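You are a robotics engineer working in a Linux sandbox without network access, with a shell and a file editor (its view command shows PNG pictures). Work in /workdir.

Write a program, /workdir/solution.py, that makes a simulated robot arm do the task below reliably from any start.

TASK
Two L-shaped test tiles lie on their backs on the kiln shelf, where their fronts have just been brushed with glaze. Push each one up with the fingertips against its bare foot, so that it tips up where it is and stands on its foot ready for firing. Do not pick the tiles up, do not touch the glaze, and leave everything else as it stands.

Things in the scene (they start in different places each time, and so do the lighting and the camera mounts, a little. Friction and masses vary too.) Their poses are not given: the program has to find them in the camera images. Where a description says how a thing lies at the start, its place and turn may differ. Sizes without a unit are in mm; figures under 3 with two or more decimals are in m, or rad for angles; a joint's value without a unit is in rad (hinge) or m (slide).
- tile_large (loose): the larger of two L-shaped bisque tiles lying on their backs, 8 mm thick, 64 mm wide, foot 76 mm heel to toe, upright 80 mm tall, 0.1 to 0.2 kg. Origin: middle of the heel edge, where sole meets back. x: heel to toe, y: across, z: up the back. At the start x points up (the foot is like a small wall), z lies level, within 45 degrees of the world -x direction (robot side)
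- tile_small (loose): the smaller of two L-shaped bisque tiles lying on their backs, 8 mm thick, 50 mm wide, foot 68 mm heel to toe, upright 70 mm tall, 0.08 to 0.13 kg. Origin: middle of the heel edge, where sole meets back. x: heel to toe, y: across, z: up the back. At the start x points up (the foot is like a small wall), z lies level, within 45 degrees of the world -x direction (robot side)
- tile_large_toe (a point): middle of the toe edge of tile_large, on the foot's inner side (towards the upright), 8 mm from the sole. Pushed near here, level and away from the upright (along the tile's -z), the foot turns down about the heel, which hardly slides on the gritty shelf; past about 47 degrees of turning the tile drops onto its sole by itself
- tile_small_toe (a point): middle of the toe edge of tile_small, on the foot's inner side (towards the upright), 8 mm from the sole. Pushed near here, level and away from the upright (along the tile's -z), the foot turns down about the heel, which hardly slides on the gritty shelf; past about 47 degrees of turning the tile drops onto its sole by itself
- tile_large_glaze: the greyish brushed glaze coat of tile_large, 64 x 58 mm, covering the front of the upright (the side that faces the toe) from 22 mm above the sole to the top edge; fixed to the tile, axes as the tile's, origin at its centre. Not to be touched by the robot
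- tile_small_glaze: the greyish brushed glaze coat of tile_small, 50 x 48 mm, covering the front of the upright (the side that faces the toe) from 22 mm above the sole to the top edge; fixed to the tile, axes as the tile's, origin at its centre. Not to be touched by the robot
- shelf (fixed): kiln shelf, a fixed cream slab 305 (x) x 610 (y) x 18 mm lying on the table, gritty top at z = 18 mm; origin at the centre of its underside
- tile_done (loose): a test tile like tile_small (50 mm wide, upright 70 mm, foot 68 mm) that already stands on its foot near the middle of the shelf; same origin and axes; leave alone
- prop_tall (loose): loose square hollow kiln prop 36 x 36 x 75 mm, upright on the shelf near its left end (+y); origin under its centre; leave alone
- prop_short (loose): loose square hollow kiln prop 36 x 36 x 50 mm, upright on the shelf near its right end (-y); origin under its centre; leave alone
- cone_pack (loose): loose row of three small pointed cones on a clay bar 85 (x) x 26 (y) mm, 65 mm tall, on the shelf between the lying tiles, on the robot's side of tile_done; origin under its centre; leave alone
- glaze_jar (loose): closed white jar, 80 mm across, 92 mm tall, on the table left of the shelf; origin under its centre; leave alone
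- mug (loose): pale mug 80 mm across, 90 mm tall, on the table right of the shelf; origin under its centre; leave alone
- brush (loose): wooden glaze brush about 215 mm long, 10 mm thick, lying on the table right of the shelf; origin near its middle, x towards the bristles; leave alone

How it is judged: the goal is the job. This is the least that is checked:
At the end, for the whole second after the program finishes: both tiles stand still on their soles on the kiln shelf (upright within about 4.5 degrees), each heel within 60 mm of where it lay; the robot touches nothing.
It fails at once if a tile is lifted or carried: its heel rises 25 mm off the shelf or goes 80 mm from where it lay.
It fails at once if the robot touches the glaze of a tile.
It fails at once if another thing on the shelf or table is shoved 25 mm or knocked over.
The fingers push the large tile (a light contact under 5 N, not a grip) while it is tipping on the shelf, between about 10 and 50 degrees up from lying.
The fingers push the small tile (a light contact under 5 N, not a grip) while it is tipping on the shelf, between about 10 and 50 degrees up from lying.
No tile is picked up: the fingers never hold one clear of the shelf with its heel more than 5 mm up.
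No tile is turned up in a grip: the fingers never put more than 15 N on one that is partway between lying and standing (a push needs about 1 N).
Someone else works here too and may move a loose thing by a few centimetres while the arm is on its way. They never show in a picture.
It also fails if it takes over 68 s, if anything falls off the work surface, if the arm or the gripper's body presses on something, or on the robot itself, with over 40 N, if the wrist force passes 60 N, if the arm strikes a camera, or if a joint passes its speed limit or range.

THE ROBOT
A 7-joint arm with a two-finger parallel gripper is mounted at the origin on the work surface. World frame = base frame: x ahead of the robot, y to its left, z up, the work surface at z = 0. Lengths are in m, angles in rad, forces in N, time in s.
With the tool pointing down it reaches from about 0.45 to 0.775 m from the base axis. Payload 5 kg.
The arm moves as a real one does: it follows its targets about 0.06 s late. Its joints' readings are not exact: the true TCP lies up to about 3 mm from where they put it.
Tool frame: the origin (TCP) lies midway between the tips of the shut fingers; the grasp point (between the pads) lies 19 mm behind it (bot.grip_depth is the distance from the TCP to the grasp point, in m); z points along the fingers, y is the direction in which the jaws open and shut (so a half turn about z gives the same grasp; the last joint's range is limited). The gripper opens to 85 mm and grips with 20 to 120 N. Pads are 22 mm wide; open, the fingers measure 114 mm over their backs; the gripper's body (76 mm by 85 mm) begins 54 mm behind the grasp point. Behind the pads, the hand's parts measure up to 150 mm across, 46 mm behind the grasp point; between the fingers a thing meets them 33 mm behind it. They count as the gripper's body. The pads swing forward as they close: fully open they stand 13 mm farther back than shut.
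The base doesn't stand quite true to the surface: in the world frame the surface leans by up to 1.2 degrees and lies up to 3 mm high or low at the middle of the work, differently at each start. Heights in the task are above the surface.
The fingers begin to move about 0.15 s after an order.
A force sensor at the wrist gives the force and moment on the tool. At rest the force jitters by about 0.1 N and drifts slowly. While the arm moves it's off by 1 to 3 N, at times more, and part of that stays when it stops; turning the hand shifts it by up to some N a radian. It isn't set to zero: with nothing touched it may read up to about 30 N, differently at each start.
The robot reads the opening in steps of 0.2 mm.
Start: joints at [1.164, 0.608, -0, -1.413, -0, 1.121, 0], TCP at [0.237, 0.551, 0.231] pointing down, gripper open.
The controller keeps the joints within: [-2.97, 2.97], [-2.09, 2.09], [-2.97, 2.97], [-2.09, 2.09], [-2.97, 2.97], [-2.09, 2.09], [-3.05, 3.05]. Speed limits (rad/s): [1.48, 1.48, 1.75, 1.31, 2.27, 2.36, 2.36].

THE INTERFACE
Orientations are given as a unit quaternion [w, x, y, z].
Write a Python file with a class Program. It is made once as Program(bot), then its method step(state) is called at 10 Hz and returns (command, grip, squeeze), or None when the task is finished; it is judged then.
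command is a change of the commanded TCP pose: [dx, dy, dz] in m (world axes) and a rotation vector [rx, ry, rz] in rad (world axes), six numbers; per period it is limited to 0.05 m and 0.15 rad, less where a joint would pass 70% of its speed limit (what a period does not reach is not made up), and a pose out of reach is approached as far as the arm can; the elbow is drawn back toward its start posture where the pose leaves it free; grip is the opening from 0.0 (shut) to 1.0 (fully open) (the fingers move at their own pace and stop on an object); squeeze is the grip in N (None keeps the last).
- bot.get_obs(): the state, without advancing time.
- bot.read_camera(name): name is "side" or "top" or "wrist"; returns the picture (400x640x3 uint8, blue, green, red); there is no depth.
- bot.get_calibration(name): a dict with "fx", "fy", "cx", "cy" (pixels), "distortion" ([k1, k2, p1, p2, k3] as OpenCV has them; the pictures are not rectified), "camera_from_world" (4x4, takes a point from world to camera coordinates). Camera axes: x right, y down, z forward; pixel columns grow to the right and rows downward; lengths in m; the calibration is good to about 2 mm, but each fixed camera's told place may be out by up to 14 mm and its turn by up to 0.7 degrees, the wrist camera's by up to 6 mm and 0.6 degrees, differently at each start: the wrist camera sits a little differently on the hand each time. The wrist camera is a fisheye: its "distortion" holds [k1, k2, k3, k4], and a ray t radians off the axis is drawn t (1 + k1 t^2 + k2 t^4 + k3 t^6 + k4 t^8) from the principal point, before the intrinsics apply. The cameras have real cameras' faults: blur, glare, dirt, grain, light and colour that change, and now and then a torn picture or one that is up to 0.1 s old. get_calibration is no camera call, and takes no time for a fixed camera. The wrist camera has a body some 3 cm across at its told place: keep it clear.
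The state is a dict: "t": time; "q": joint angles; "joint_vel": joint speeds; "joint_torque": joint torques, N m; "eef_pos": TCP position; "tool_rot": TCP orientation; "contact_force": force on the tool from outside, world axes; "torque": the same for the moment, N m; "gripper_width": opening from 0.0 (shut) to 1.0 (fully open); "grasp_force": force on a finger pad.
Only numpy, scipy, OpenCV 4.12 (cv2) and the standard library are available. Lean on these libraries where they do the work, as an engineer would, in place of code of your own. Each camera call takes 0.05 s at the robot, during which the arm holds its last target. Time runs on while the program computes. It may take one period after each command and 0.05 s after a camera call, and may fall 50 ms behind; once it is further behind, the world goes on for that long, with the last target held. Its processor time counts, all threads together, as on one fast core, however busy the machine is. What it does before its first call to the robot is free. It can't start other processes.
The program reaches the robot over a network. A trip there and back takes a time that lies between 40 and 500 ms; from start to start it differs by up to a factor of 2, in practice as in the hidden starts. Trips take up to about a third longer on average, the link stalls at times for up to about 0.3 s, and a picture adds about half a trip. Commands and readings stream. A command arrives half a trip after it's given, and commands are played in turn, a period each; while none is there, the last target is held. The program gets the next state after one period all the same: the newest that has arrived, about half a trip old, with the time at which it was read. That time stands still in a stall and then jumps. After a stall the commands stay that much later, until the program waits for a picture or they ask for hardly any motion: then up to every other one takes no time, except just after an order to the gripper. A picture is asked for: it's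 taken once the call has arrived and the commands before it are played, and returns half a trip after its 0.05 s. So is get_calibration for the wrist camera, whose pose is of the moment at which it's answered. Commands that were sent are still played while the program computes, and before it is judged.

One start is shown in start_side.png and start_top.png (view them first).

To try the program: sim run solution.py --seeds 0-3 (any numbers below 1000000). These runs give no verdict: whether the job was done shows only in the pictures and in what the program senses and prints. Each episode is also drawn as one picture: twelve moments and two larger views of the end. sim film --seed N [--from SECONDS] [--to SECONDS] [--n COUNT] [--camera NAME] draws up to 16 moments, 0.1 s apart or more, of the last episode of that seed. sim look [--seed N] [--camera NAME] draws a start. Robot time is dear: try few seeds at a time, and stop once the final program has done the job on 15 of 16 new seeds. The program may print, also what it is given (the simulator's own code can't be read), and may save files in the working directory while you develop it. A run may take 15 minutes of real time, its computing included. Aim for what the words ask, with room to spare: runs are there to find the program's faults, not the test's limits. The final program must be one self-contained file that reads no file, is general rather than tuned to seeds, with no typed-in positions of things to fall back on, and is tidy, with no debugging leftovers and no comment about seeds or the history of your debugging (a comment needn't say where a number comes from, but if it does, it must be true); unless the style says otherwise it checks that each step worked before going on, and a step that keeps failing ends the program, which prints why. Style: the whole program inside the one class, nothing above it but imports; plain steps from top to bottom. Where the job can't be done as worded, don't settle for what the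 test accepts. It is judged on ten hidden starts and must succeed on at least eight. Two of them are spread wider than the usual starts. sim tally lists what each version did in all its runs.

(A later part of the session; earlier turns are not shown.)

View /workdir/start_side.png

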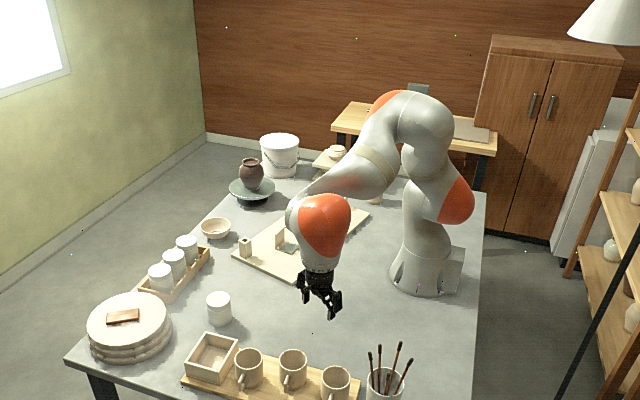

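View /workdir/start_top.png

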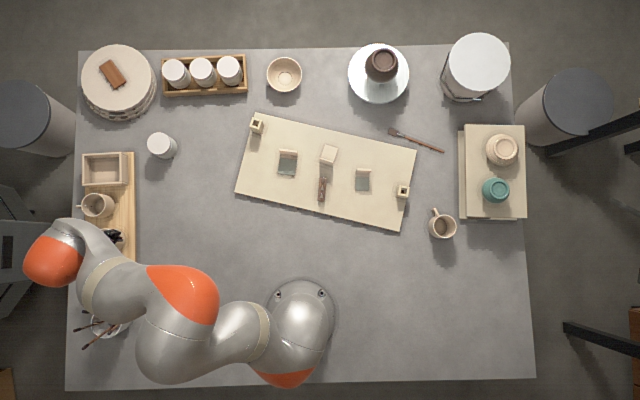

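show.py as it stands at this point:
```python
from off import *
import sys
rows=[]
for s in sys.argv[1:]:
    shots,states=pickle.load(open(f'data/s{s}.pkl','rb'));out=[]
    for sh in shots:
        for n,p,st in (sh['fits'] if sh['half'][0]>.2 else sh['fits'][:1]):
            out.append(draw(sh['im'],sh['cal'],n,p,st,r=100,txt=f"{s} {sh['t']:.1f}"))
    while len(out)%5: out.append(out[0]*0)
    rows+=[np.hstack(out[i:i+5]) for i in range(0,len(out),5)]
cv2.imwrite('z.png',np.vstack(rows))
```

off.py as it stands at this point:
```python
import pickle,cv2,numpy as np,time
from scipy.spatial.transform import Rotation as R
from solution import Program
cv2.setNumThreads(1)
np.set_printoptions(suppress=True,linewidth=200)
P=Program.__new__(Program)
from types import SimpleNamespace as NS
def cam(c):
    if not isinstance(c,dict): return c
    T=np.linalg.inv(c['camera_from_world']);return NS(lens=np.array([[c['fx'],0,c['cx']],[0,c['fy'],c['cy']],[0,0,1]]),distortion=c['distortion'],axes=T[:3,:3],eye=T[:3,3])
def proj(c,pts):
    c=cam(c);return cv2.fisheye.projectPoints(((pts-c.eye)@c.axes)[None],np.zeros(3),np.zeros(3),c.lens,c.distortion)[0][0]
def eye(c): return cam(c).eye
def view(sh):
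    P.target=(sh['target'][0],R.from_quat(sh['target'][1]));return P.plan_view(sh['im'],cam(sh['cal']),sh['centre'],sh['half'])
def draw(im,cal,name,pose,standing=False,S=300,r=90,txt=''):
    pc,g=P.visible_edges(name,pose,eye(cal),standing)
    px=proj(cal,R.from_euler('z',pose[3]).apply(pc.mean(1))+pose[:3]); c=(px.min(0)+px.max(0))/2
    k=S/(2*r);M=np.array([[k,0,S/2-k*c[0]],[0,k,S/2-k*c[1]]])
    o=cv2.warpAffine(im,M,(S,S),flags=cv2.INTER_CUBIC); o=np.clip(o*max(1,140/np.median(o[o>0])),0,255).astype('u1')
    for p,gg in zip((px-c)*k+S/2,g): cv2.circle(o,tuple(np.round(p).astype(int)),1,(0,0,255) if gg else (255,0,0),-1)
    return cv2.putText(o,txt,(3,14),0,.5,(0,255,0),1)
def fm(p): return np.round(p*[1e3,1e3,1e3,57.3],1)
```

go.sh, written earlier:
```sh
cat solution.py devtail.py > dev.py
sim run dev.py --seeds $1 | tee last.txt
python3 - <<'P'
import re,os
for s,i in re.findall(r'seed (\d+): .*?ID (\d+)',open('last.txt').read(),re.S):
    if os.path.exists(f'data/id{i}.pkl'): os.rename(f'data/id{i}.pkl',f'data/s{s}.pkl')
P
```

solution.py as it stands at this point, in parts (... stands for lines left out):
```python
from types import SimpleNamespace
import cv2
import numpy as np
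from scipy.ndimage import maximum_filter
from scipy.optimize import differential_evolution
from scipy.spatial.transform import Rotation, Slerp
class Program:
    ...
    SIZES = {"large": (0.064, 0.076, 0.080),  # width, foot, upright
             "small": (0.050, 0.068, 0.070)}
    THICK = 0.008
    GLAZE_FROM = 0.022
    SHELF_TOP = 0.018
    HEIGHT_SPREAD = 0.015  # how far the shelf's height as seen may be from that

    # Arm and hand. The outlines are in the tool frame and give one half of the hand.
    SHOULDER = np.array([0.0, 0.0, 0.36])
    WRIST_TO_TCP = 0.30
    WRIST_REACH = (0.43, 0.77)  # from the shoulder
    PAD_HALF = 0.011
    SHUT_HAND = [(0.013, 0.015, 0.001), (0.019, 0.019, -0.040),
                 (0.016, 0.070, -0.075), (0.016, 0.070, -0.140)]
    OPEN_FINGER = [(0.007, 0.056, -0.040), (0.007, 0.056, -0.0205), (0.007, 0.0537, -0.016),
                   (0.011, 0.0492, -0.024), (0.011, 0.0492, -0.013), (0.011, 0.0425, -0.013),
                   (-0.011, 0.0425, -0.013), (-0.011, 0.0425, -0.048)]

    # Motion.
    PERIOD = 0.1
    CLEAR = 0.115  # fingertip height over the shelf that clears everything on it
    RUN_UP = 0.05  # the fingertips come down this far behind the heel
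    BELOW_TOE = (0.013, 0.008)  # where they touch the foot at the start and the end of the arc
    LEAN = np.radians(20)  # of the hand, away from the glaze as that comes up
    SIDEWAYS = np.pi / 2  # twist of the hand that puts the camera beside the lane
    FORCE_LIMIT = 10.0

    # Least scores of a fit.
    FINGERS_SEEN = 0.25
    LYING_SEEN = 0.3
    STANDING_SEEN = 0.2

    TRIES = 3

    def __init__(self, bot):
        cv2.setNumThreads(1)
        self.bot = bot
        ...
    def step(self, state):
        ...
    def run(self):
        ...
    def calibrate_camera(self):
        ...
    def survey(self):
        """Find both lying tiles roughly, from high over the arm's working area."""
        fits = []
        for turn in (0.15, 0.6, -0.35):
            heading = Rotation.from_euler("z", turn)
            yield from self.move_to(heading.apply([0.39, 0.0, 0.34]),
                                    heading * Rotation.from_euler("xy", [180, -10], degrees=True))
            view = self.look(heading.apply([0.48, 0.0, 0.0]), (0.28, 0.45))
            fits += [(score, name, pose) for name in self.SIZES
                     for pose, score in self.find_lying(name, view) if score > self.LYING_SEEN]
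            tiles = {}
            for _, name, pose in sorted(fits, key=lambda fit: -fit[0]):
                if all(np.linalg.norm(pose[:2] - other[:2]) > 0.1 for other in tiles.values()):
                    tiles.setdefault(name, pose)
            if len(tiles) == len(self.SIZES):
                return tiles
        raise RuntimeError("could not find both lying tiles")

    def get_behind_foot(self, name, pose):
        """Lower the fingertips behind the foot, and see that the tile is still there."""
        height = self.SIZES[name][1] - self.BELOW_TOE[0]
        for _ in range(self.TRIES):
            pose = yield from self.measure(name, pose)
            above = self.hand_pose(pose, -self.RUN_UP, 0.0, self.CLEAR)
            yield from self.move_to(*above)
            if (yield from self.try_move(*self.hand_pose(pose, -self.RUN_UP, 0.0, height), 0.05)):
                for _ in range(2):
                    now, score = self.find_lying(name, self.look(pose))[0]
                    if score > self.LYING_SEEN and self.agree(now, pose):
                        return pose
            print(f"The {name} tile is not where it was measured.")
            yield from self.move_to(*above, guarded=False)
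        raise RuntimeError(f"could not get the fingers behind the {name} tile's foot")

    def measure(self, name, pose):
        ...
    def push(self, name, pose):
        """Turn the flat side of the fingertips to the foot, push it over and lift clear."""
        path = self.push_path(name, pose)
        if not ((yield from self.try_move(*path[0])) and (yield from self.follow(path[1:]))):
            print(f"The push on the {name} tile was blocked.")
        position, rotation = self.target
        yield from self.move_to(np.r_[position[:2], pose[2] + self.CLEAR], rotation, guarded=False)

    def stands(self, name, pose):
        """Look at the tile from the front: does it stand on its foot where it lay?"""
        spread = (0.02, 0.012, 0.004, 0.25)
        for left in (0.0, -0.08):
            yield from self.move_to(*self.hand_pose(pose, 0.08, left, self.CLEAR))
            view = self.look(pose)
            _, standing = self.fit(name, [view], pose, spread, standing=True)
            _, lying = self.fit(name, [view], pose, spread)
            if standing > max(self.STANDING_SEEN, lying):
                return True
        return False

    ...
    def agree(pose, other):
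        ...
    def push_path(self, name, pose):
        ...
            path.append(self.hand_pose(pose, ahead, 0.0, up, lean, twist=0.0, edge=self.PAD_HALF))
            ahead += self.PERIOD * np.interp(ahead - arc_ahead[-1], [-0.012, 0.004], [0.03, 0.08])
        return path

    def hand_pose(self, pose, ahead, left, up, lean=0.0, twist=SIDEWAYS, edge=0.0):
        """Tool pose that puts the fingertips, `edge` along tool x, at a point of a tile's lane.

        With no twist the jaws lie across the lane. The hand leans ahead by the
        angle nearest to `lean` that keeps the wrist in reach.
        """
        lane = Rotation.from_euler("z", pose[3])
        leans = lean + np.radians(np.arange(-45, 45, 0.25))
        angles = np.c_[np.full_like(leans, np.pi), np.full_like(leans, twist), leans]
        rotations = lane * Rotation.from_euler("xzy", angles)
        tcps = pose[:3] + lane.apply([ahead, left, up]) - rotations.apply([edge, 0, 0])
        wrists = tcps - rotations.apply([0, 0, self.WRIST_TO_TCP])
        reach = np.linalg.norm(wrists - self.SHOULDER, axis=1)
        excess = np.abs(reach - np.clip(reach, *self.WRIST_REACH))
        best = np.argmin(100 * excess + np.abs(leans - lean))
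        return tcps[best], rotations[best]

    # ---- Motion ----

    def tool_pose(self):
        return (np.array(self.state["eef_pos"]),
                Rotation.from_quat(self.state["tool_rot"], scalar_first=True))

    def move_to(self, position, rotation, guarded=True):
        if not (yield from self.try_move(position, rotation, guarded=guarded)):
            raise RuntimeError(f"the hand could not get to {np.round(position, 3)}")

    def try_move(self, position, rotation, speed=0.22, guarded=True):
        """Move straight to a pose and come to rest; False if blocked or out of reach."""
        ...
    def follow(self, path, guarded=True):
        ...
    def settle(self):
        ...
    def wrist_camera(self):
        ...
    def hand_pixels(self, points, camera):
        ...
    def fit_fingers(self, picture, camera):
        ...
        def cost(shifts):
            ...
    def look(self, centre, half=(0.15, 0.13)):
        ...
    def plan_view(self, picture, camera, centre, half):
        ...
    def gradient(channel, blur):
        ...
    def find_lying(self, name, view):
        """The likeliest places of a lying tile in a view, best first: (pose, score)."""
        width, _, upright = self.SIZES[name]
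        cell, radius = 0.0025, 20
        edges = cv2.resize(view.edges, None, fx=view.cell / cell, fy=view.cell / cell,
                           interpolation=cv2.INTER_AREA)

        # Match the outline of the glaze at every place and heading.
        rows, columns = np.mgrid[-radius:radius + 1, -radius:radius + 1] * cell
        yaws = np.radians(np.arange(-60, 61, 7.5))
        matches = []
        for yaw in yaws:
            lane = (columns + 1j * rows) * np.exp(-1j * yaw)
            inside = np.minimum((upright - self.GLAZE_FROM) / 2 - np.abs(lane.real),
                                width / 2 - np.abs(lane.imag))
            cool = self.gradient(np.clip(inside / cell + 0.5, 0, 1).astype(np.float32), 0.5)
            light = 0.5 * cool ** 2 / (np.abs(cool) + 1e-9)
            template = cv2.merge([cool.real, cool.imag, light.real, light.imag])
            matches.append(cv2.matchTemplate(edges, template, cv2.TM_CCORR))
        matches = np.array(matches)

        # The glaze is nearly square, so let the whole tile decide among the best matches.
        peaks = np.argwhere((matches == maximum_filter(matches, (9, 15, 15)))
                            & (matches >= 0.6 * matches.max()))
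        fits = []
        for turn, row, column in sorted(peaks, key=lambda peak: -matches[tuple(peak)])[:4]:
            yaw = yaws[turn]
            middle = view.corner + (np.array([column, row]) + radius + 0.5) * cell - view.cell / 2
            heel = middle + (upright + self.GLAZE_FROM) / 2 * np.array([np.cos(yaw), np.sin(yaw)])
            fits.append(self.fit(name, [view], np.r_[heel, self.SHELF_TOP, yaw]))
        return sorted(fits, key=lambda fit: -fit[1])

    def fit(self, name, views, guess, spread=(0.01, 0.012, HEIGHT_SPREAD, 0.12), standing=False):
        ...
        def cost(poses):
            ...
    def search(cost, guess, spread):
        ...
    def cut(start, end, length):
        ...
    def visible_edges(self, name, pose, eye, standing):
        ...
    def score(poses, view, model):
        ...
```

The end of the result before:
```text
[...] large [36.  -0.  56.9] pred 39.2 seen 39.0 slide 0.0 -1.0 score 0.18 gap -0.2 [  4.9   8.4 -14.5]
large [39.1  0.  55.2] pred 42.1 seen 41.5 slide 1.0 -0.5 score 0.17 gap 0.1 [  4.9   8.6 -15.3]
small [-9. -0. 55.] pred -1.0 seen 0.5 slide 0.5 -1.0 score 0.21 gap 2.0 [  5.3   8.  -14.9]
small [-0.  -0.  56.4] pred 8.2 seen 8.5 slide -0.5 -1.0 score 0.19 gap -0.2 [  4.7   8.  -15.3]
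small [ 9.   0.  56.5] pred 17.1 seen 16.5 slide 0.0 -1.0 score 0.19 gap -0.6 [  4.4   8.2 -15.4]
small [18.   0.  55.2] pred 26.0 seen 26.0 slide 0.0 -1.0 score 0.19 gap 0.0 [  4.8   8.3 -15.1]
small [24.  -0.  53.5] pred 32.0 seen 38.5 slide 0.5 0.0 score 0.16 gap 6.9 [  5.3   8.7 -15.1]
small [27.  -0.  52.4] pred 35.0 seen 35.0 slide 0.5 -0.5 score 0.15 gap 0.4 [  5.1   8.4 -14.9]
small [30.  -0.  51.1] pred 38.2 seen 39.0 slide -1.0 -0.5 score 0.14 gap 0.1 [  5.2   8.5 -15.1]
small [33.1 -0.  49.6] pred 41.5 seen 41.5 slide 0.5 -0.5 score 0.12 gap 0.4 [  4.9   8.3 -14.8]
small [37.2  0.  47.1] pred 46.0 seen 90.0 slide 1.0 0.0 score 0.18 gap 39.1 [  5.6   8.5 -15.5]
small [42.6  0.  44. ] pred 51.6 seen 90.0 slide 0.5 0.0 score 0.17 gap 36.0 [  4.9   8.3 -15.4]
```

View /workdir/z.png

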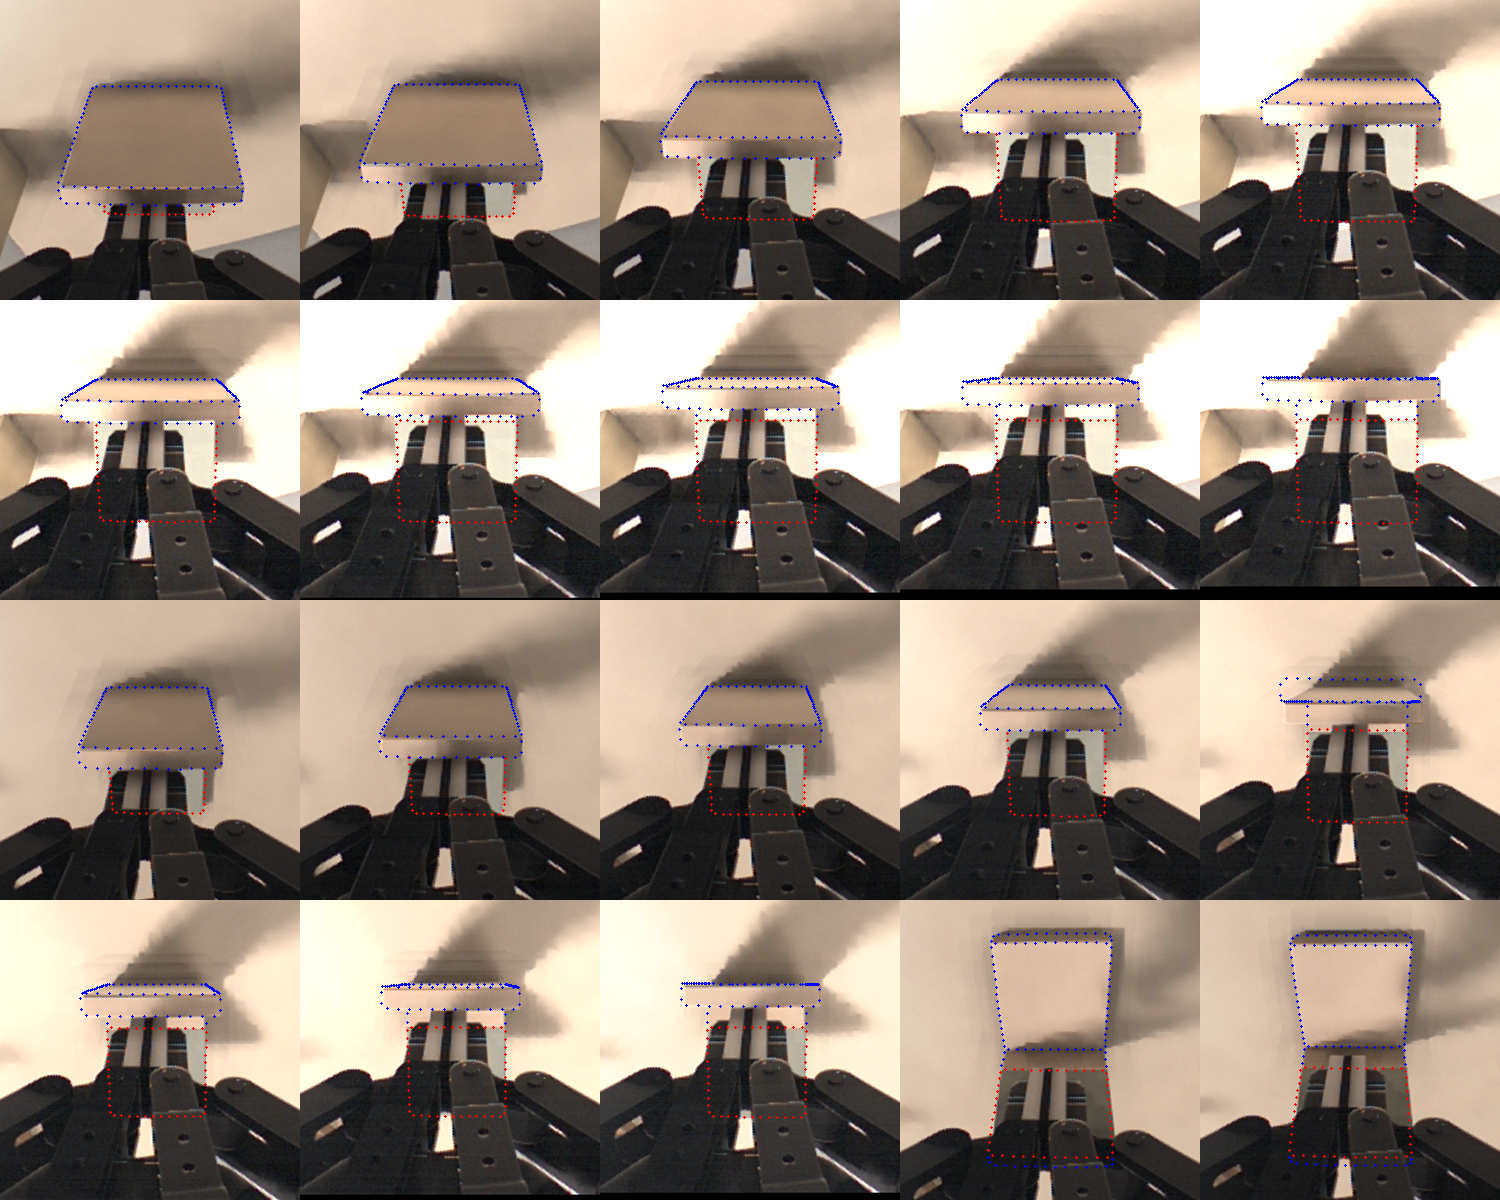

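```bash
cd /workdir; cp data/s0.pkl data/step0.pkl; bash go.sh 6,18,24,28; python3 show.py 6 18 24 28
```

View /workdir/z.png

```text
seed 6: ran (39.53 s, 1.88 s of it while the program computed)
  peaks (forces smoothed over 0.04 s; joint_speed as a share of its limit): {'wrist_N': 4.27, 'joint_speed': 0.57}
  printed:
    ID 69806152
    cam [ 0.2 -2.9  7.2] 0.74
    3.7 large [548.7 221.6  14.8  14.6] [0.56, 0.38, 0.37, 0.32]
    3.7 small [686.1 -87.6   3.1  51.7] [0.57, 0.44, 0.38, 0.32]
    7.4 large [548.7 218.9  15.6  16. ] [0.61]
    9.2 large [549.3 219.4  16.2  16.1] [0.57]
         joint [548.8 219.1  14.8  16.2] 0.58
    11.4 large [549.2 219.4  16.7  15.9] [0.44]
         STAND [550.5 218.9  15.2  16.1] 0.55
         lie?  [557.8 218.1  13.4  17.6] 0.21
    24.2 small [681.2 -88.4  11.1  51.6] [0.65, 0.44]
    26.0 small [682.2 -87.8   9.3  51.7] [0.54, 0.36]
         joint [681.4 -88.   10.9  51.6] 0.58
    28.2 small [681.5 -87.6  10.8  52.1] [0.44, 0.34]
         STAND [683.7 -87.1  12.6  52.3] 0.5
         lie?  [688.7 -78.3  14.9  51. ] 0.15
    Done: both tiles stand on their feet.
seed 18: ran (43.18 s, 1.79 s of it while the program computed)
  peaks (forces smoothed over 0.04 s; joint_speed as a share of its limit): {'wrist_N': 7.91, 'joint_speed': 0.6}
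  printed:
    ID 35782205
    cam [ 3.2 -1.8  7.2] 0.63
    4.3 large [552.5   4.8   9.6 -32.2] [0.63, 0.44]
    4.3 small [ 320.9 -233.8   13.   -22.6] [0.55, 0.45, 0.4, 0.39]
    7.5 large [549.7   5.5  12.  -32.3] [0.65, 0.35]
    9.7 large [549.2   4.7  12.7 -32.1] [0.61, 0.44]
         joint [549.6   5.6  13.2 -31.8] 0.62
    12.4 large [549.3   4.7  13.5 -32.1] [0.45, 0.31]
         STAND [556.5   2.7  17.2 -32.3] 0.48
         lie?  [560.2  -2.8  15.3 -31.2] 0.18
    25.9 small [ 321.1 -233.2    6.6  -21.1] [0.59, 0.4]
    28.0 small [ 319.6 -235.1    7.7  -22.2] [0.6, 0.45]
         joint [ 320.8 -233.3    9.   -20.7] 0.58
    31.0 small [ 320.2 -233.5   10.6  -21. ] [0.47, 0.28, 0.2]
         STAND [ 323.1 -233.2   12.9  -21.2] 0.54
         lie?  [ 326.7 -238.6    8.2  -19.4] 0.17
    Done: both tiles stand on their feet.
seed 24: ran (4.11 s, 0.07 s of it while the program computed)
  peaks (forces smoothed over 0.04 s; joint_speed as a share of its limit): {'wrist_N': 7.65, 'joint_speed': 0.44}
  printed:
    ID 24729446
    cam [-4.2  3.4  0.5] 0.71
    Stopped: the hand could not get to [0.386 0.058 0.34 ].
seed 28: ran (40.56 s, 1.87 s of it while the program computed)
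  peaks (forces smoothed over 0.04 s; joint_speed as a share of its limit): {'wrist_N': 2.16, 'joint_speed': 0.56}
  printed:
    ID 28170338
    cam [-2.3  1.7  0.2] 0.44
    3.7 large [512.8 -41.6   8.5  53.1] [0.48, 0.41, 0.37, 0.36]
    3.7 small [374.  209.6   3.2  43.4] [0.63, 0.52, 0.31]
    7.8 small [370.5 208.7  14.9  43.9] [0.61, 0.4]
    9.7 small [371.5 206.6  10.6  43. ] [0.56, 0.38]
         joint [370.5 208.5  14.9  43.7] 0.57
    12.2 small [370.9 207.   12.3  43.5] [0.44, 0.32, 0.17]
         STAND [372.5 210.8  16.5  43.1] 0.55
         lie?  [378.  212.7  11.1  45.3] 0.18
    24.5 large [506.1 -37.9  11.1  52.4] [0.59, 0.33]
    26.3 large [508.7 -39.4   8.7  52.1] [0.57, 0.32]
         joint [507.  -38.7  12.6  52.3] 0.55
    28.9 large [508.2 -39.4  13.6  52.5] [0.46, 0.32]
         STAND [507.4 -37.6  16.6  52.2] 0.51
         lie?  [512.7 -34.5  13.4  54. ] 0.16
    Done: both tiles stand on their feet.
seed 6 drawn, picture: /workdir/pics/film_10_6.png
seed 18 drawn, picture: /workdir/pics/film_10_18.png
seed 24 drawn, picture: /workdir/pics/film_10_24.png
seed 28 drawn, picture: /workdir/pics/film_10_28.png
4 run
```

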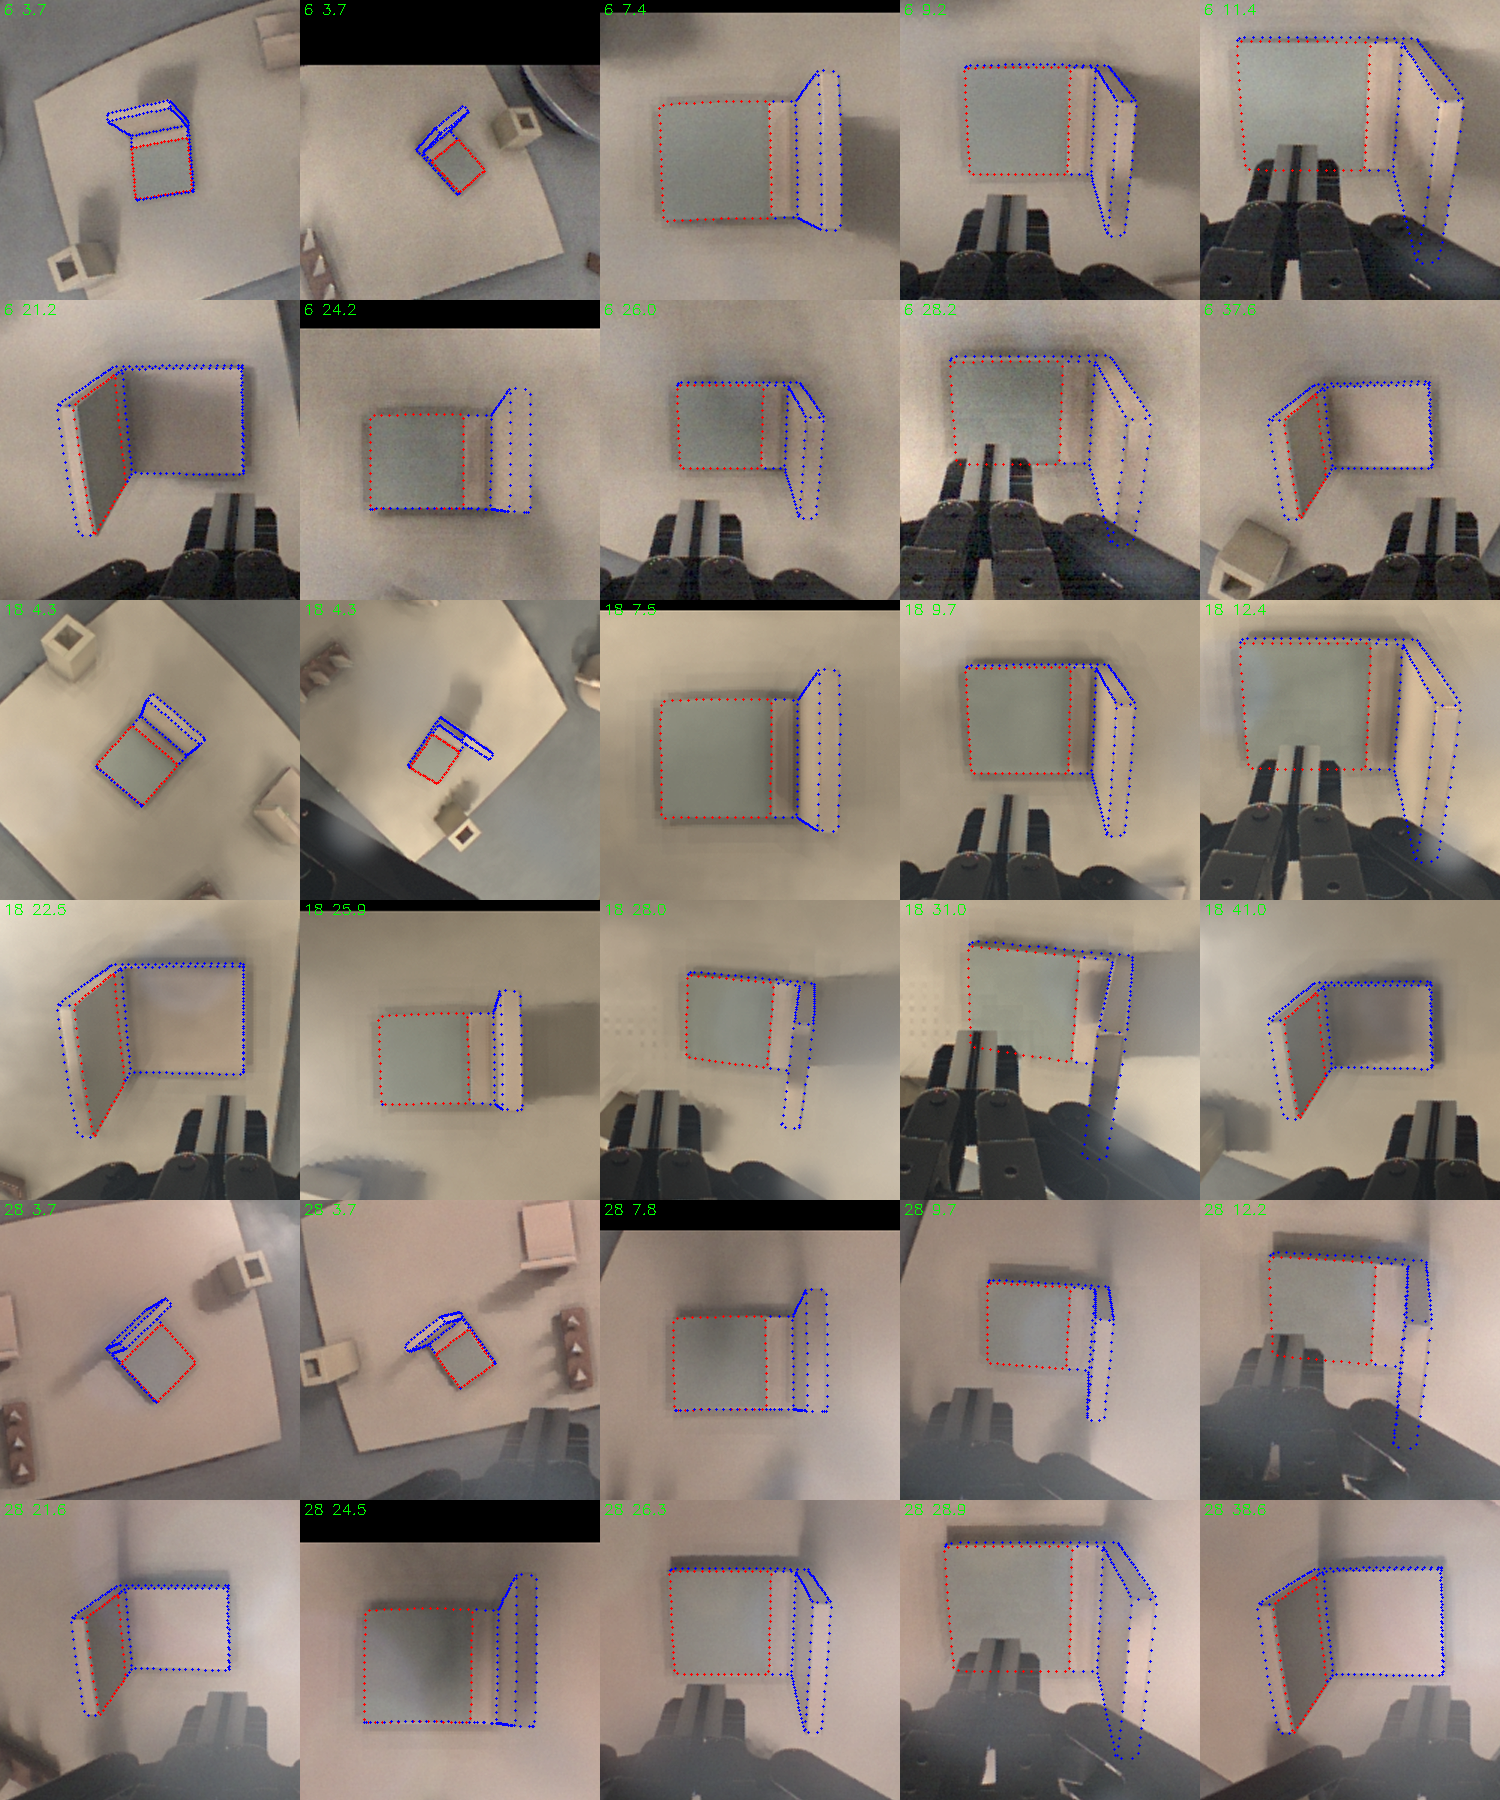

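```bash
cd /workdir; cat > t8.py <<'E'
from off import *
sh,st=pickle.load(open('data/s24.pkl','rb'))
for s,t,_ in st[-12:]: print(round(s['t'],2),((s['eef_pos']-t)*1e3).round(1),(s['contact_force']-st[0][0]['contact_force']).round(1))
for k in (6,18,28):
    sh,st=pickle.load(open(f'data/s{k}.pkl','rb'))
    T=np.array([s['t'] for s,_,_ in st]);print(k,'stalls at',T[1:][np.diff(T)<.01].round(1))
    for n in('large','small'):
        a=[s for s,_,p in st if p==n];F=np.array([s['contact_force'] for s in a]);X=np.array([s['eef_pos'] for s in a])
        print(n,round(a[0]['t'],1),'F',np.linalg.norm(F-F[0],axis=1).round(1)[20:]);print('  d',(np.linalg.norm(np.diff(X,axis=0),axis=1)*1e3).round(1)[20:])
E
python3 t8.py
```

```text
1.52 [-7.9 25.9 -5.8] [-0.6  1.5 -0.4]
1.62 [-10.3  34.3  -7.6] [-1.3  1.7 -1. ]
1.73 [-12.3  40.9  -9. ] [-1.3  1.9 -0.6]
1.82 [-14.8  49.3 -10.8] [0.2 1.5 0.1]
1.93 [-16.1  53.7 -11.8] [-1.1  0.9  0. ]
2.02 [-18.2  60.8 -13.3] [ 0.2  1.1 -0.5]
2.12 [-18.7  62.7 -13.8] [-1.6  0.7  0.2]
2.23 [-19.6  65.7 -14.4] [-0.7  0.7 -0.1]
2.32 [-20.9  70.1 -15.3] [-1.4  1.8  1.3]
2.42 [-20.3  68.2 -14.9] [-1.3  0.5  0.9]
2.52 [-20.9  70.4 -15.4] [-0.3  0.5  1.9]
2.62 [-20.6  69.2 -15.2] [ 2.2 -9.8  2.6]
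6 stalls at [ 1.  12.2 14.6]
large 12.0 F [0.9 0.5 0.9 0.9 0.8 0.6 0.5 0.5 0.9 0.7 0.9 1.  1.  0.9 0.9 0.8 0.8 1.  1.7 1.5 0.9 0.9 1.3 1.4 1.  0.9 1.8 1.4 0.6 0.5 1.8 1.2 1.3 1.2 3.6 1.4 1.  1.1 3.2 2.8 2.3 1.8 1.4 1.4 0.9 1.4 0.6 1. ]
  d [ 0.   0.   0.   0.   0.   0.3  0.   7.1  1.9  2.6  3.   3.   2.7  3.3  3.   2.9  2.8  3.3  3.1  2.8  2.8  3.3  3.3  3.   3.1  3.1  2.9  3.4  3.2  3.   0.8  6.   5.   6.2  6.2  8.5  8.   6.6  2.8
  6.6  9.9 10.8 12.9 10.1  6.9  2.6  0.3]
small 28.8 F [1.  1.3 0.7 0.9 0.8 0.5 0.6 0.7 0.6 0.7 0.5 0.5 0.6 0.8 0.4 0.3 0.7 0.6 0.4 1.2 2.  1.2 0.9 0.8 0.3 0.4 0.4 0.8 0.5 0.5 0.7 1.4 1.3 1.4 0.8 1.5 1.6 1.7 1.5 1.  1.4 1.2 0.7 0.9 0.9]
  d [ 0.   0.   0.   0.   0.   1.   3.3  3.   3.   3.   3.   2.5  3.5  3.   3.   2.2  3.7  3.2  3.1  3.   3.   3.3  2.8  3.   3.1  3.1  2.9  3.5  3.3  3.2  5.7  7.3  7.3  7.8  4.4  5.2  7.6 12.9 13.1
 11.3 10.3  5.2  1.3  0.1]
18 stalls at [2.3 2.3]
large 13.3 F [0.4 0.5 0.3 0.3 0.4 0.4 0.9 0.5 0.8 0.8 0.6 0.6 1.  0.9 0.9 0.7 0.7 0.9 0.6 0.9 0.9 0.4 1.4 0.3 0.3 0.3 0.7 0.4 1.1 0.8 0.7 0.7 0.9 0.5 2.4 0.7 0.4 0.9 3.4 2.  1.6 0.9 2.1 1.4 1.2 1.8 1.  0.5]
  d [ 0.   0.   0.   0.   0.   0.   3.3  2.8  3.   3.   2.5  3.8  2.7  3.2  3.   2.9  2.8  3.1  3.3  2.8  2.8  3.5  3.   2.5  3.6  2.   4.1  2.3  3.7  3.3  3.3  3.9  4.9  6.3  6.3  7.9  8.7  6.5  2.6
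  6.8 11.1 11.9 10.8 10.6  5.9  2.4  0.1]
small 31.9 F [0.9 0.9 0.6 0.9 0.7 0.6 0.5 0.6 1.5 0.4 0.9 0.4 1.2 1.2 0.7 1.1 0.9 0.9 0.6 0.6 1.3 1.  1.7 1.3 1.  0.7 1.7 0.6 1.1 0.3 0.4 0.9 1.1 1.  1.  0.9 1.7 1.5 1.4 0.5 1.9 1.1 0.9 1.1 1.  1.  0.9]
  d [ 0.1  0.1  0.1  0.   0.   0.   0.   1.9  2.2  3.5  3.4  2.7  2.8  3.4  2.8  3.   2.6  3.2  3.1  3.   3.3  2.5  3.   2.8  3.7  2.4  3.8  2.9  2.9  3.   3.9  4.6  5.2  7.2  6.3  9.4  2.6  6.1  9.6
 11.1 12.9 13.7  7.8  4.4  0.9  0.1]
28 stalls at []
large 29.6 F [1.  0.9 0.7 0.7 1.6 0.7 0.6 1.2 1.1 0.9 1.  0.7 0.9 1.4 1.4 1.8 1.5 1.9 1.6 1.4 1.3 1.7 1.4 1.1 1.2 1.1 1.2 0.6 1.  0.9 0.8 2.4 2.1 1.2 1.4 0.8 2.2 2.1 1.2 1.4 1.1 1.2 0.5 0.9 0.5 0.9 0.8]
  d [ 0.   0.   0.   0.   2.3  3.1  3.   3.2  3.   3.   2.8  3.2  2.8  3.   2.9  3.1  3.1  3.1  3.3  2.8  3.   3.   3.   2.8  3.3  2.9  2.6  4.   3.3  3.1  5.1  5.5  6.8  7.   8.7  7.9  2.6  5.2  9.1
 10.4 13.9 10.5  7.5  2.8  1.   0.1]
small 12.9 F [0.8 0.7 0.9 0.6 0.7 0.4 0.6 0.9 0.7 0.6 0.6 0.8 1.  0.8 1.4 0.6 0.9 3.  1.7 0.9 0.8 1.  0.2 0.3 0.7 1.2 1.2 1.3 0.5 1.2 1.7 0.6 1.1 2.8 1.6 1.9 0.5 0.6 2.  1.2 1.1 0.6 0.6 0.6]
  d [ 0.   0.   0.   0.   2.4  2.7  3.2  3.   3.2  2.8  2.8  2.9  3.5  2.5  3.4  2.8  3.1  2.8  3.1  3.1  3.   2.3  3.3  3.6  3.1  3.4  3.   2.8  5.   5.4  7.3  7.1  9.1  2.3  6.3 10.2 13.6 12.8 11.1
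  6.1  4.6  0.7  0.1]
```

```bash
cd /workdir; python3 - <<'E'
s=open('solution.py').read()
def between(a,b,new):
    global s
    i=s.index(a);j=s.index(b,i);s=s[:i]+new+s[j:]
def rep(a,b):
    global s
    assert a in s,a
    s=s.replace(a,b)
between("        fits = []\n        for turn in (0.15","    def get_behind_foot",'''        fits = []
        for turn, distance in ((0.15, 0.38), (-0.35, 0.38), (0.1, 0.55), (0.6, 0.38)):
            heading = Rotation.from_euler("z", turn)
            yield from self.move_to(heading.apply([distance, 0.0, 0.38]),
                                    heading * Rotation.from_euler("xy", [180, -10], degrees=True))
            view = self.look(heading.apply([distance + 0.11, 0.0, 0.0]), (0.3, 0.45))
            fits += [(score, name, pose) for name in self.SIZES
                     for pose, score in self.find_lying(name, view) if score > self.LYING_SEEN]
            tiles, weakest = {}, 0.0
            for score, name, pose in sorted(fits, key=lambda fit: -fit[0]):
                apart = all(np.linalg.norm(pose[:2] - other[:2]) > 0.12 for other in tiles.values())
                if apart and name not in tiles:
                    tiles[name], weakest = pose, score
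            if len(tiles) == len(self.SIZES) and weakest > self.LYING_SURE:
                break
        if len(tiles) < len(self.SIZES):
            raise RuntimeError("could not find both lying tiles")
        return tiles

''')
rep("    LYING_SEEN = 0.3\n","    LYING_SEEN = 0.28\n    LYING_SURE = 0.45\n")
rep("self.move_to(*above, guarded=False)","self.move_to(*above)")
rep("rotation, guarded=False)\n\n    def stands","rotation)\n\n    def stands")
between("    def move_to(","            raise RuntimeError(f\"the hand could",'''    def move_to(self, position, rotation):
        """Move up to, or travel at, a height that clears everything."""
        if not (yield from self.try_move(position, rotation, guarded=False)):
''')
rep("    PAD_HALF = 0.011\n","    MOST_TWIST = 2.65  # of the hand from the arm's heading, within the last joint's range\n    PAD_HALF = 0.011\n")
between('        With no twist the jaws',"    # ---- Motion ----",'''        With no twist the jaws lie across the lane. The hand leans ahead by the
        angle nearest to `lean` that keeps the wrist in reach; where none does, the
        point gives way.
        """
        lane = Rotation.from_euler("z", pose[3])
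        twist = min(twist, self.MOST_TWIST + np.arctan2(pose[1], pose[0]) - pose[3])
        leans = np.radians(np.arange(-30, 40, 0.1))
        angles = np.c_[np.full_like(leans, np.pi), np.full_like(leans, twist), leans]
        rotations = lane * Rotation.from_euler("xzy", angles)
        tcps = pose[:3] + lane.apply([ahead, left, up]) - rotations.apply([edge, 0, 0])
        wrists = tcps - rotations.apply([0, 0, self.WRIST_TO_TCP]) - self.SHOULDER
        reach = np.linalg.norm(wrists, axis=1)
        excess = reach - np.clip(reach, *self.WRIST_REACH)
        best = np.argmin(100 * np.abs(excess) + np.abs(leans - lean))
        outward = wrists[best] * [1, 1, 0] / reach[best]
        return tcps[best] - excess[best] * outward, rotations[best]

''')
rep("np.arange(-60, 61, 7.5)","np.arange(-75, 76, 7.5)")
rep("[:4]:\n            yaw","[:5]:\n            yaw")
open('solution.py','w').write(s)
E
cat > t9.py <<'E'
from off import *
import sys
for k in sys.argv[1:]:
    shots,_=pickle.load(open(f'data/s{k}.pkl','rb'));v=view(shots[0]);T=[f[1] for f in shots[0]['fits']]
    for p in T:
        c=(p[:2]-.04*np.array([np.cos(p[3]),np.sin(p[3])])-v.corner)/v.cell;cv2.circle(v.edges,tuple(c.astype(int)),int(.06/v.cell),(0,0,0,0),-1)
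    print(k,'best false',[round(P.find_lying(n,v)[0][1],2) for n in P.SIZES])
t=time.time();P.push_path('large',np.array([.5,0,.018,0]));print(time.time()-t)
E
python3 t9.py 0 6 18 28
cat >> devtail.py <<'E'
    n_meas=0; n_push=0
    def survey(s):
        t=yield from super().survey()
        return {k:p+[.025,.035,0,.25] for k,p in t.items()}
    def measure(s,name,pose):
        p=yield from super().measure(name,pose); s.n_meas+=1
        return p+[-.01,.025,0,0] if s.n_meas==1 and s.id=='24729446' else p
    def push_path(s,name,pose):
        s.n_push+=1; p=super().push_path(name,pose)
        return p[:13] if s.n_push==1 and s.id!='24729446' else p
E
bash go.sh 23,24; cp devtail_plain.py devtail.py; python3 show.py 23 24
```

View /workdir/z.png

```text
0 best false [np.float64(0.36), np.float64(0.32)]
6 best false [np.float64(0.25), np.float64(0.27)]
18 best false [np.float64(0.26), np.float64(0.3)]
28 best false [np.float64(0.31), np.float64(0.33)]
0.03981900215148926
seed 23: ran (61.46 s, 2.89 s of it while the program computed)
  peaks (forces smoothed over 0.04 s; joint_speed as a share of its limit): {'wrist_N': 4.03, 'joint_speed': 0.66}
  printed:
    ID 60064981
    cam [ 1.1 -1.4  7.8] 0.73
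    4.2 large [ 521.  -188.     3.9  -33.7] [0.63, 0.47]
    4.2 small [596.7 136.4   5.8 -23.8] [0.63, 0.48, 0.45, 0.41, 0.37]
    7.7 small [594.5 135.4   9.9 -24.5] [0.72, 0.46]
    9.9 small [594.2 135.4  13.1 -24.5] [0.68, 0.52]
         joint [594.5 135.5  11.3 -24.2] 0.7
    12.8 small [594.1 135.   11.2 -23.7] [0.49, 0.37]
         STAND [608.  136.2   7.4 -38.5] 0.06
         lie?  [593.  135.6  10.1 -24.3] 0.55
         STAND [583.1 141.3  15.3 -23.7] 0.16
         lie?  [592.5 137.    7.6 -24.1] 0.64
    The small tile is not seen standing after the push.
    25.2 small [595.6 136.3  10.9 -23.7] [0.7, 0.47]
    27.3 small [595.2 135.8  12.8 -23.9] [0.68, 0.51]
         joint [595.3 135.9  12.4 -23.9] 0.69
    30.4 small [595.  134.9  11.4 -23.5] [0.51, 0.38, 0.16, 0.14]
         STAND [597.8 135.3  16.4 -23.7] 0.54
         lie?  [606.  131.8  16.4 -23.5] 0.15
    43.7 large [ 519.1 -181.    12.1  -33.3] [0.69, 0.36, 0.23]
    45.8 large [ 518.6 -181.9   13.9  -33.5] [0.7, 0.47]
         joint [ 518.8 -181.4   14.4  -33.5] 0.68
    48.8 large [ 518.3 -181.5   14.8  -33.5] [0.53, 0.36, 0.18]
         STAND [ 521.1 -181.4   16.9  -34.9] 0.53
         lie?  [ 525.3 -187.    16.7  -34.4] 0.2
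    Done: both tiles stand on their feet.
seed 24: ran (51.04 s, 2.83 s of it while the program computed)
  peaks (forces smoothed over 0.04 s; joint_speed as a share of its limit): {'wrist_N': 4.55, 'joint_speed': 0.53}
  printed:
    ID 24729446
    cam [-4.2  3.4  0.5] 0.71
    4.0 large [544.7 -19.2   3.1  -1.5] [0.66, 0.51]
    4.0 small [397.4 239.4   3.1  19.4] [0.59, 0.47, 0.45, 0.44, 0.43]
    8.2 small [394.7 232.3  11.6  20.3] [0.64, 0.42]
    10.2 small [396.1 232.7  14.   20.5] [0.67, 0.44]
         joint [395.8 233.1  15.   20.6] 0.63
    13.2 small [328.8 293.8  33.  -68. ] [0.33, 0.33, 0.29, 0.24, 0.14]
    13.2 small [351.9 355.1  33.   22.5] [0.38, 0.36, 0.28, 0.23, 0.18]
    The small tile is not where it was measured.
    17.2 small [395.2 233.3  13.7  20.8] [0.69, 0.44]
    19.1 small [396.1 233.1  13.9  20.6] [0.66, 0.43]
         joint [395.7 233.2  14.1  20.7] 0.66
    21.8 small [396.1 233.   13.9  21. ] [0.48, 0.34]
         STAND [396.8 232.9  18.1  22.3] 0.48
         lie?  [404.3 234.8  16.7  21.6] 0.16
    34.4 large [537.7 -21.   11.8  -1.7] [0.65]
    36.4 large [538.4 -21.2  10.6  -1.5] [0.67, 0.34]
         joint [538.  -20.8  12.4  -1.6] 0.65
    38.9 large [538.5 -21.6  10.9  -1.5] [0.47, 0.23]
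         STAND [539.3 -19.2  16.4  -1.7] 0.38
         lie?  [545.3 -24.   12.7  -0.9] 0.2
    Done: both tiles stand on their feet.
seed 23 drawn, picture: /workdir/pics/film_12_23.png
seed 24 drawn, picture: /workdir/pics/film_12_24.png
2 run
```

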